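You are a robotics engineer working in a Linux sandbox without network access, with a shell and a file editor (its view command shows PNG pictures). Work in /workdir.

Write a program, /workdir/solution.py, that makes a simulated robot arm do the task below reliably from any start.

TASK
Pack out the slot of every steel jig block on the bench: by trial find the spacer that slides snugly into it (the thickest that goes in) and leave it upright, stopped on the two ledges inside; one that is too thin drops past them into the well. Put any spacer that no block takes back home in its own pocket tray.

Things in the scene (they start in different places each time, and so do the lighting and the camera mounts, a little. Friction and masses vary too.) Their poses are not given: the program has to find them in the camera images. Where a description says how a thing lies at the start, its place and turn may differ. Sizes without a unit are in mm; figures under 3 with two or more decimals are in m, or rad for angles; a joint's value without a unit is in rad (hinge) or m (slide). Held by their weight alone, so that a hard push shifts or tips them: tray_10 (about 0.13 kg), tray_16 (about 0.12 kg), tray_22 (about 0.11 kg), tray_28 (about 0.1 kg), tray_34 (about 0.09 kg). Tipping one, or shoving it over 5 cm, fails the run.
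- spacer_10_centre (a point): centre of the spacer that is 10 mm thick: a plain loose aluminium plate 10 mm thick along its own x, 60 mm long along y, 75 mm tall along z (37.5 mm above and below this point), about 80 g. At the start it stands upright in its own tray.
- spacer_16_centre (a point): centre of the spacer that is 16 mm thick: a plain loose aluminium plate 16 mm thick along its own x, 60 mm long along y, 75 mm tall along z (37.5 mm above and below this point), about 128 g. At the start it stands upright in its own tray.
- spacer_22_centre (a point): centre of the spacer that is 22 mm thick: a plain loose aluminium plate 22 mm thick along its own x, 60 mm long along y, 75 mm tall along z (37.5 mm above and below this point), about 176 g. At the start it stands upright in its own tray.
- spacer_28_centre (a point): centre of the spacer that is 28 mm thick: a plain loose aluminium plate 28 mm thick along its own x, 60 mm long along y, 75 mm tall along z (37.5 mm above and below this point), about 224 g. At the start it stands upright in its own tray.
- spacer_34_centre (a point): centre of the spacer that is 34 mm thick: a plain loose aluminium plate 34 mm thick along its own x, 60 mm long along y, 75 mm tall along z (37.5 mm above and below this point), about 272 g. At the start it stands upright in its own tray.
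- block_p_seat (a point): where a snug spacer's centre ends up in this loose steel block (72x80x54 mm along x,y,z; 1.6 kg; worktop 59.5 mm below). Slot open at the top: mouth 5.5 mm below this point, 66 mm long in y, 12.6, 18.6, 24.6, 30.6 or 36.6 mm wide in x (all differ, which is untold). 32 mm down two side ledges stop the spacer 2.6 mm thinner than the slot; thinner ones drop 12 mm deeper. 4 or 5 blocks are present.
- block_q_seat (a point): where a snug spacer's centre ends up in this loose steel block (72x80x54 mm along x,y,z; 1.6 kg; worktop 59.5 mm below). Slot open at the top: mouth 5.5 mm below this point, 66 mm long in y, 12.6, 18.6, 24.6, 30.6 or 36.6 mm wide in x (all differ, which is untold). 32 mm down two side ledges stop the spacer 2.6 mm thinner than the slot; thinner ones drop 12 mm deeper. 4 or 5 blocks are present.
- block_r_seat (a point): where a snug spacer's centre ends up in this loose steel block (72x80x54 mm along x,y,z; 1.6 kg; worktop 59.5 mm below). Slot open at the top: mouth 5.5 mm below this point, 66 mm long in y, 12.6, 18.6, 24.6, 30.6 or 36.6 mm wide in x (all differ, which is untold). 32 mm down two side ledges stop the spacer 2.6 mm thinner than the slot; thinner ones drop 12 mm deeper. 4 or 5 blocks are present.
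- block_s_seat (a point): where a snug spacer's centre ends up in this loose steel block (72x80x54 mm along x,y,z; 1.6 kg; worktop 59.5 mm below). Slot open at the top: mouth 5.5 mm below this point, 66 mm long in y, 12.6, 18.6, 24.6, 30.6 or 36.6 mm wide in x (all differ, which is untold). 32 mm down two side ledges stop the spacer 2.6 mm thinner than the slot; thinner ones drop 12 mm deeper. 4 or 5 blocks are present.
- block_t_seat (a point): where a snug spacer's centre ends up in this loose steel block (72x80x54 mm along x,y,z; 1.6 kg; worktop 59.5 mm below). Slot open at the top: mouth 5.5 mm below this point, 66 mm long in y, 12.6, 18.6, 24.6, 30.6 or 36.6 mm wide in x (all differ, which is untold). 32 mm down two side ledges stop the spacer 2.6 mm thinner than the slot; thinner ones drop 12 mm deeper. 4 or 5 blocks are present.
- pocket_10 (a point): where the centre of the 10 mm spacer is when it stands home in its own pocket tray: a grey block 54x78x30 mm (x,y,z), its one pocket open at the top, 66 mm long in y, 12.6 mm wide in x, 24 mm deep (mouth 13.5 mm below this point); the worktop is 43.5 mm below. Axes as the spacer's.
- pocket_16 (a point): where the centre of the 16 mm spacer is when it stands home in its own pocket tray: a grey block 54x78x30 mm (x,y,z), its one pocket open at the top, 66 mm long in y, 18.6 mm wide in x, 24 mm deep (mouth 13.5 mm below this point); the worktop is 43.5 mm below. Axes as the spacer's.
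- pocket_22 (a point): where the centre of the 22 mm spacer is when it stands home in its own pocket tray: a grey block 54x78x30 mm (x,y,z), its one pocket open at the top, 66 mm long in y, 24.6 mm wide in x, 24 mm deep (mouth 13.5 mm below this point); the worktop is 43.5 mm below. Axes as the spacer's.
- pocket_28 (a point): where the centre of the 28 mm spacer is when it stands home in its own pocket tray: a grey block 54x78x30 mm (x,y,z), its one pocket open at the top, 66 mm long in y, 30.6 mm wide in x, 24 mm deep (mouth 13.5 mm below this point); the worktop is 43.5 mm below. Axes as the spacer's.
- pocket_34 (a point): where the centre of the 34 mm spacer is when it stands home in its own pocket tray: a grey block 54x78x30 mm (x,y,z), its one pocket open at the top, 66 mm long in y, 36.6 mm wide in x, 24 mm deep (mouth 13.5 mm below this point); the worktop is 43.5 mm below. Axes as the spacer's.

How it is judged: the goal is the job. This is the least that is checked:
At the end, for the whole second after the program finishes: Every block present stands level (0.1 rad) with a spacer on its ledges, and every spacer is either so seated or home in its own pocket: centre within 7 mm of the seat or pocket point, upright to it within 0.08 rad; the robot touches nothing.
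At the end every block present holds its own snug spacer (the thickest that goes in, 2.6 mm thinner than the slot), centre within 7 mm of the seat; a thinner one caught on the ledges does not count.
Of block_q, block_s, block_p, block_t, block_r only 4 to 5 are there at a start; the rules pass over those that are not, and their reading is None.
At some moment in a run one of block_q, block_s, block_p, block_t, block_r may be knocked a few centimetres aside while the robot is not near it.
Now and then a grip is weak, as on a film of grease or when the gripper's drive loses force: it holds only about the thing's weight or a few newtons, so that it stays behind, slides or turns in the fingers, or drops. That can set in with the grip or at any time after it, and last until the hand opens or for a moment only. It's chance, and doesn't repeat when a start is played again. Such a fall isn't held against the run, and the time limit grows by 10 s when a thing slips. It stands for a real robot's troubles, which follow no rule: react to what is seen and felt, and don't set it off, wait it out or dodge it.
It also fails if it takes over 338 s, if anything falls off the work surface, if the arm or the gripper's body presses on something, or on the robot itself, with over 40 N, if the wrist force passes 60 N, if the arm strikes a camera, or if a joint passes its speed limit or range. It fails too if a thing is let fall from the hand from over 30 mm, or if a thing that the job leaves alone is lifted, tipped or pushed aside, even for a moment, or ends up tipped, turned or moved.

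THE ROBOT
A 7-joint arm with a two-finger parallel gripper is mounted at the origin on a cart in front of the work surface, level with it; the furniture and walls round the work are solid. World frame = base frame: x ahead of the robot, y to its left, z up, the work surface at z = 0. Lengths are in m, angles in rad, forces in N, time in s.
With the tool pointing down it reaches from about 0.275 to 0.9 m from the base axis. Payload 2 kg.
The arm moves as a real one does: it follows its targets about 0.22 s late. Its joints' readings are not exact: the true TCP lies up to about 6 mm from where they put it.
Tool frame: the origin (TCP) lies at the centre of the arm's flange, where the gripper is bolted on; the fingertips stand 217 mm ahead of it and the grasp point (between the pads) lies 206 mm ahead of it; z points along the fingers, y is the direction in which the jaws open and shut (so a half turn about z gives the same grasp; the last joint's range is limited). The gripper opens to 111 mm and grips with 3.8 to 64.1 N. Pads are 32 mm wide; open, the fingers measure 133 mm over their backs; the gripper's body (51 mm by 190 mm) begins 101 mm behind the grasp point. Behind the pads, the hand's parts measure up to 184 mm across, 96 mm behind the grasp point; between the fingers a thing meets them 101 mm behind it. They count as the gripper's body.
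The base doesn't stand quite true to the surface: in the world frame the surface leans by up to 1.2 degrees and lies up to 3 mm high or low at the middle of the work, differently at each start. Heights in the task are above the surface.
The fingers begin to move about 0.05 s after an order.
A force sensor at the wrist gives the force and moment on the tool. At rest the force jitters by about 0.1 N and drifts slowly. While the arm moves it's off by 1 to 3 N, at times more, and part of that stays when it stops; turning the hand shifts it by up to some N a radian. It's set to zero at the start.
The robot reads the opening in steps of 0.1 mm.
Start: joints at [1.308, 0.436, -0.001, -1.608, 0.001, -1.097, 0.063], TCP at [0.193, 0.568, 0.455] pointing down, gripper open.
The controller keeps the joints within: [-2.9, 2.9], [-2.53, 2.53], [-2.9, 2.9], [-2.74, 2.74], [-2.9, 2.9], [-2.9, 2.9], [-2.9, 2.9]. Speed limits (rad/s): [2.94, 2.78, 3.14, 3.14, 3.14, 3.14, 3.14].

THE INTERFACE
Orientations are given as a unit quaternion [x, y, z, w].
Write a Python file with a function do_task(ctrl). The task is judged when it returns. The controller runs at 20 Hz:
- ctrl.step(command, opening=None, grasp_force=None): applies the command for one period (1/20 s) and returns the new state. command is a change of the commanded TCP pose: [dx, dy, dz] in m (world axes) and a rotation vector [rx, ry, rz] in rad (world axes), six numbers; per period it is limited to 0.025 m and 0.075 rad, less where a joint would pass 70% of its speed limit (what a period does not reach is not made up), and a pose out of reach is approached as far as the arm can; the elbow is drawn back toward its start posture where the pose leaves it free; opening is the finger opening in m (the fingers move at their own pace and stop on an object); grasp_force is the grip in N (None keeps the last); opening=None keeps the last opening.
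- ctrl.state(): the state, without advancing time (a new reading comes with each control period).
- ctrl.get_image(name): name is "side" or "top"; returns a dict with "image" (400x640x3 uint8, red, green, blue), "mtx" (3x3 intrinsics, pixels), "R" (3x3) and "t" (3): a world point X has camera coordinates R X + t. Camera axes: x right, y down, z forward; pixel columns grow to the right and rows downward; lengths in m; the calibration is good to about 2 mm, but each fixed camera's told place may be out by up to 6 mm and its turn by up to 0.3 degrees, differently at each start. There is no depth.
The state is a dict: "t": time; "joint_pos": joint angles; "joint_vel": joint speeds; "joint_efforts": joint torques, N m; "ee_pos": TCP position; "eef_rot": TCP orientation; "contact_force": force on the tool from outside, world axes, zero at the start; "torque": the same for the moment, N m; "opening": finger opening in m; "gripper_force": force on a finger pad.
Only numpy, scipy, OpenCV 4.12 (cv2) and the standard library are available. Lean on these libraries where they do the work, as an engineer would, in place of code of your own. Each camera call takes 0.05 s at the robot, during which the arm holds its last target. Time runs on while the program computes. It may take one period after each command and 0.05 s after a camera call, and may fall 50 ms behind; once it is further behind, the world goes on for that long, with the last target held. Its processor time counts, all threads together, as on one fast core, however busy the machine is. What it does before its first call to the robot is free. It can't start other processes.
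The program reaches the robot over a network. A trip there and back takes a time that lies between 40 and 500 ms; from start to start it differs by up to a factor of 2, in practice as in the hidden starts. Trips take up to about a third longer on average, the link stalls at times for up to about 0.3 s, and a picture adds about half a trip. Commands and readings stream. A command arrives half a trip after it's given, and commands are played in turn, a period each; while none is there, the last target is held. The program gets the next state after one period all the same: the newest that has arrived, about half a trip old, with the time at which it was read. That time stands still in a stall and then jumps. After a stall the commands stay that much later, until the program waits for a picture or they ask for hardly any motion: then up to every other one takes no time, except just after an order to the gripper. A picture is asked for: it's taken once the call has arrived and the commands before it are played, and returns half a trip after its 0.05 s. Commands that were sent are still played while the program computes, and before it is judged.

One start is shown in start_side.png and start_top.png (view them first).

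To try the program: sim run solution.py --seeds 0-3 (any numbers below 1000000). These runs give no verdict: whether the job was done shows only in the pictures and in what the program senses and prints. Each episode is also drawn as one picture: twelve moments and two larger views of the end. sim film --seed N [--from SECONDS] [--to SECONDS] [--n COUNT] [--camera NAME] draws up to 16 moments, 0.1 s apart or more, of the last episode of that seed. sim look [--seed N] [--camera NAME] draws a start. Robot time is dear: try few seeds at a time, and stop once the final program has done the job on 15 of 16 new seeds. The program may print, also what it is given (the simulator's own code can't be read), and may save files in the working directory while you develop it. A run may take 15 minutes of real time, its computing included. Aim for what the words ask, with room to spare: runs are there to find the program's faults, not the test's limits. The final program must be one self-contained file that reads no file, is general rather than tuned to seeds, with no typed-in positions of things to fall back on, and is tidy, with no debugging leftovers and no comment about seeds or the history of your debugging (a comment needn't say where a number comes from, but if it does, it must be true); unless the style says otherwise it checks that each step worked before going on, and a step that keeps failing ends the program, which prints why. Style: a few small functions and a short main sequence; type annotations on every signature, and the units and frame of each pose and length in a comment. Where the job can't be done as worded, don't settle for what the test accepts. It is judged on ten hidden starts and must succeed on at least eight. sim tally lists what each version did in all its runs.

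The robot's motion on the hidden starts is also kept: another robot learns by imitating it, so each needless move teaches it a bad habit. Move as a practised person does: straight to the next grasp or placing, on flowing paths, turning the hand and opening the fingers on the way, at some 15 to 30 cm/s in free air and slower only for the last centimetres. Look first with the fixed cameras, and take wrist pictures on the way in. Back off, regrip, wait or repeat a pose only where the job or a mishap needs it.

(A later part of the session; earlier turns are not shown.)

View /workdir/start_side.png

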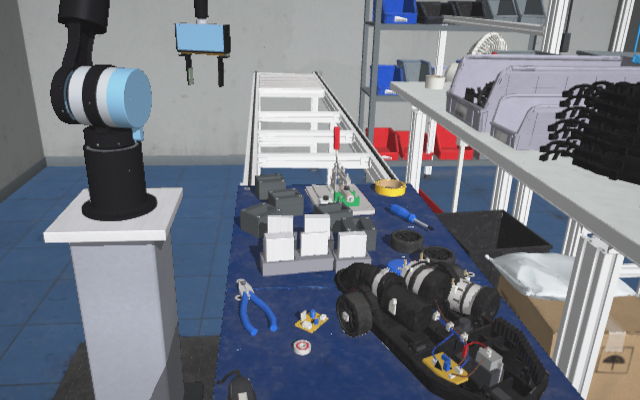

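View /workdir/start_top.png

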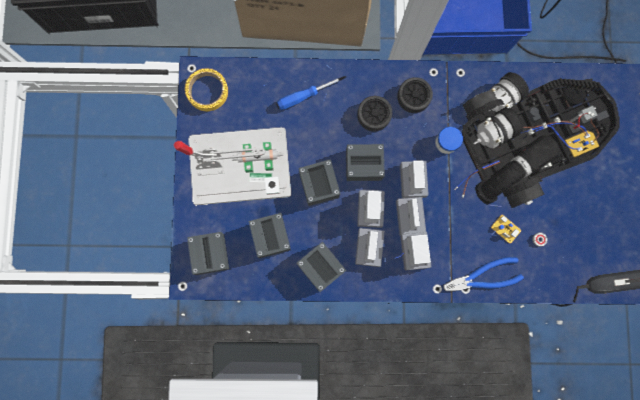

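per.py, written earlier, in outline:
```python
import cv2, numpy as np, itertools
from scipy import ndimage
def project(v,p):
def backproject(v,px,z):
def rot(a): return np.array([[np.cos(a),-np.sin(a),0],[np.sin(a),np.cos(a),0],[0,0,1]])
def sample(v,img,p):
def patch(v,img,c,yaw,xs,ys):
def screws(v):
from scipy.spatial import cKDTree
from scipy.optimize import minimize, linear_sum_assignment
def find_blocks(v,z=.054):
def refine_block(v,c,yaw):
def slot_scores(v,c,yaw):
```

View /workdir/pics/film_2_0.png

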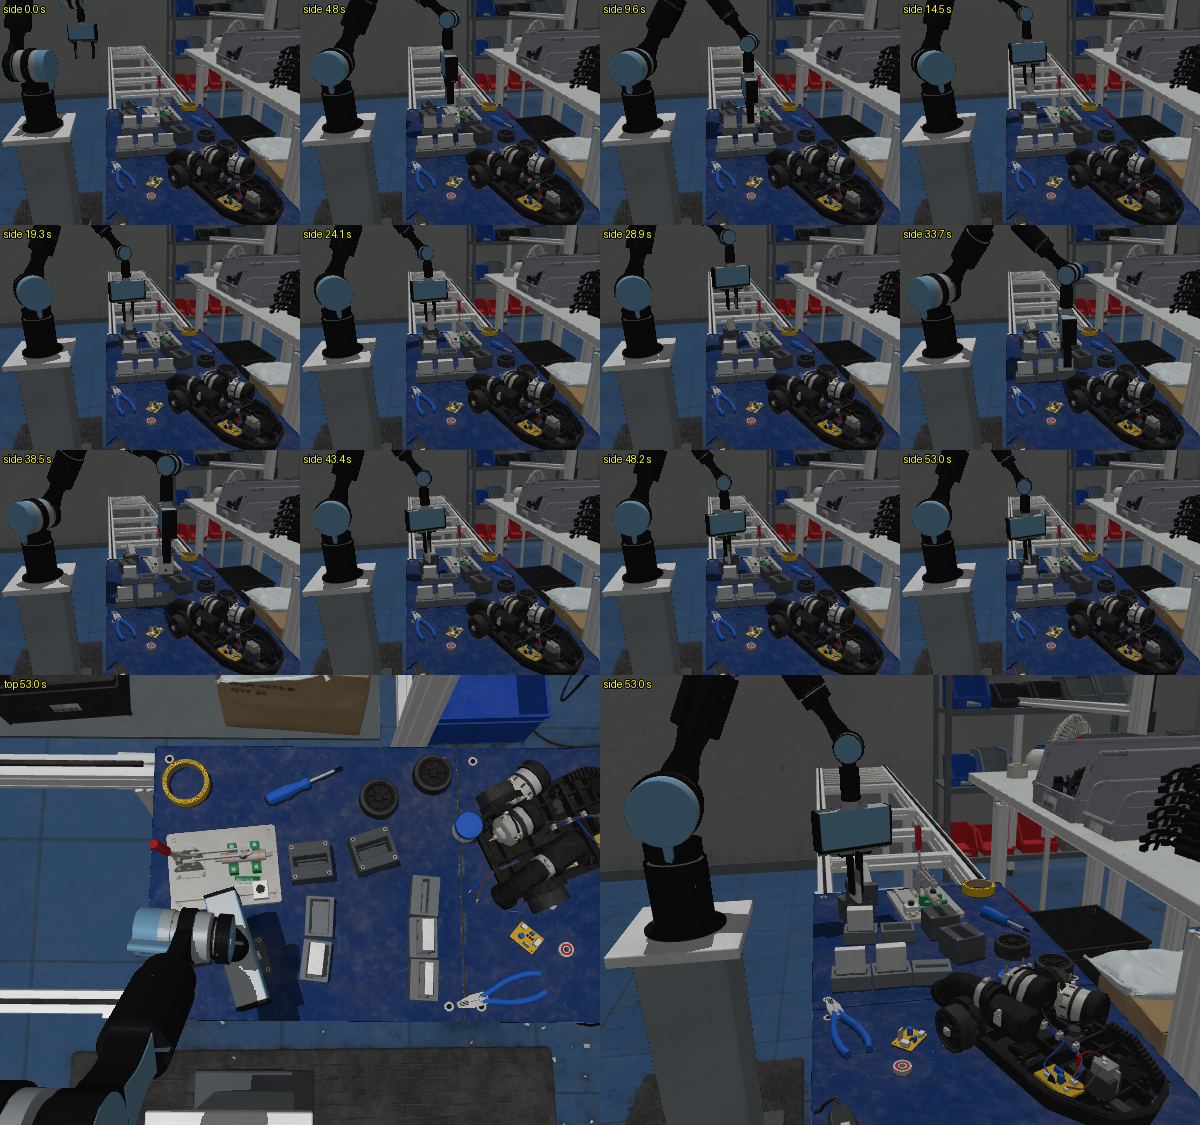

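```bash
cd /workdir; cat > show2.py <<'E'
import pickle,numpy as np,cv2,sys
from per import *
from scipy.spatial.transform import Rotation as Ro
log,pics=pickle.load(open('data/e1.pkl','rb'))
print([p['tag'] for p in pics])
T=[];S=[]
for p in pics[1:13]:
    T.append(cv2.resize(p['top']['image'][100:340,130:490],None,fx=1.3,fy=1.3))
    s=p['s']; g=s['ee_pos']+Ro.from_quat(s['eef_rot']).apply([0,0,.206])
    u=project(p['side'],g); x,y=u.astype(int)
    im=cv2.resize(p['side']['image'][y-60:y+50,x-55:x+55],None,fx=4,fy=4,interpolation=cv2.INTER_CUBIC)
    cv2.circle(im,tuple(((u-[x-55,y-60]+.5)*4).astype(int)),2,(255,0,0),-1)
    S.append(im)
g=lambda L:np.vstack([np.hstack(L[i:i+4]) for i in range(0,12,4)])[...,::-1]
cv2.imwrite('z1.png',g(T));cv2.imwrite('z2.png',g(S))
E
python3 show2.py
```

View /workdir/z1.png

View /workdir/z2.png

```text
['', 'go', 'down', 'close', 'lift', 'carry', 'touch', 'insert', 'up', 'go', 'down', 'close', 'lift', 'carry', 'touch']
```

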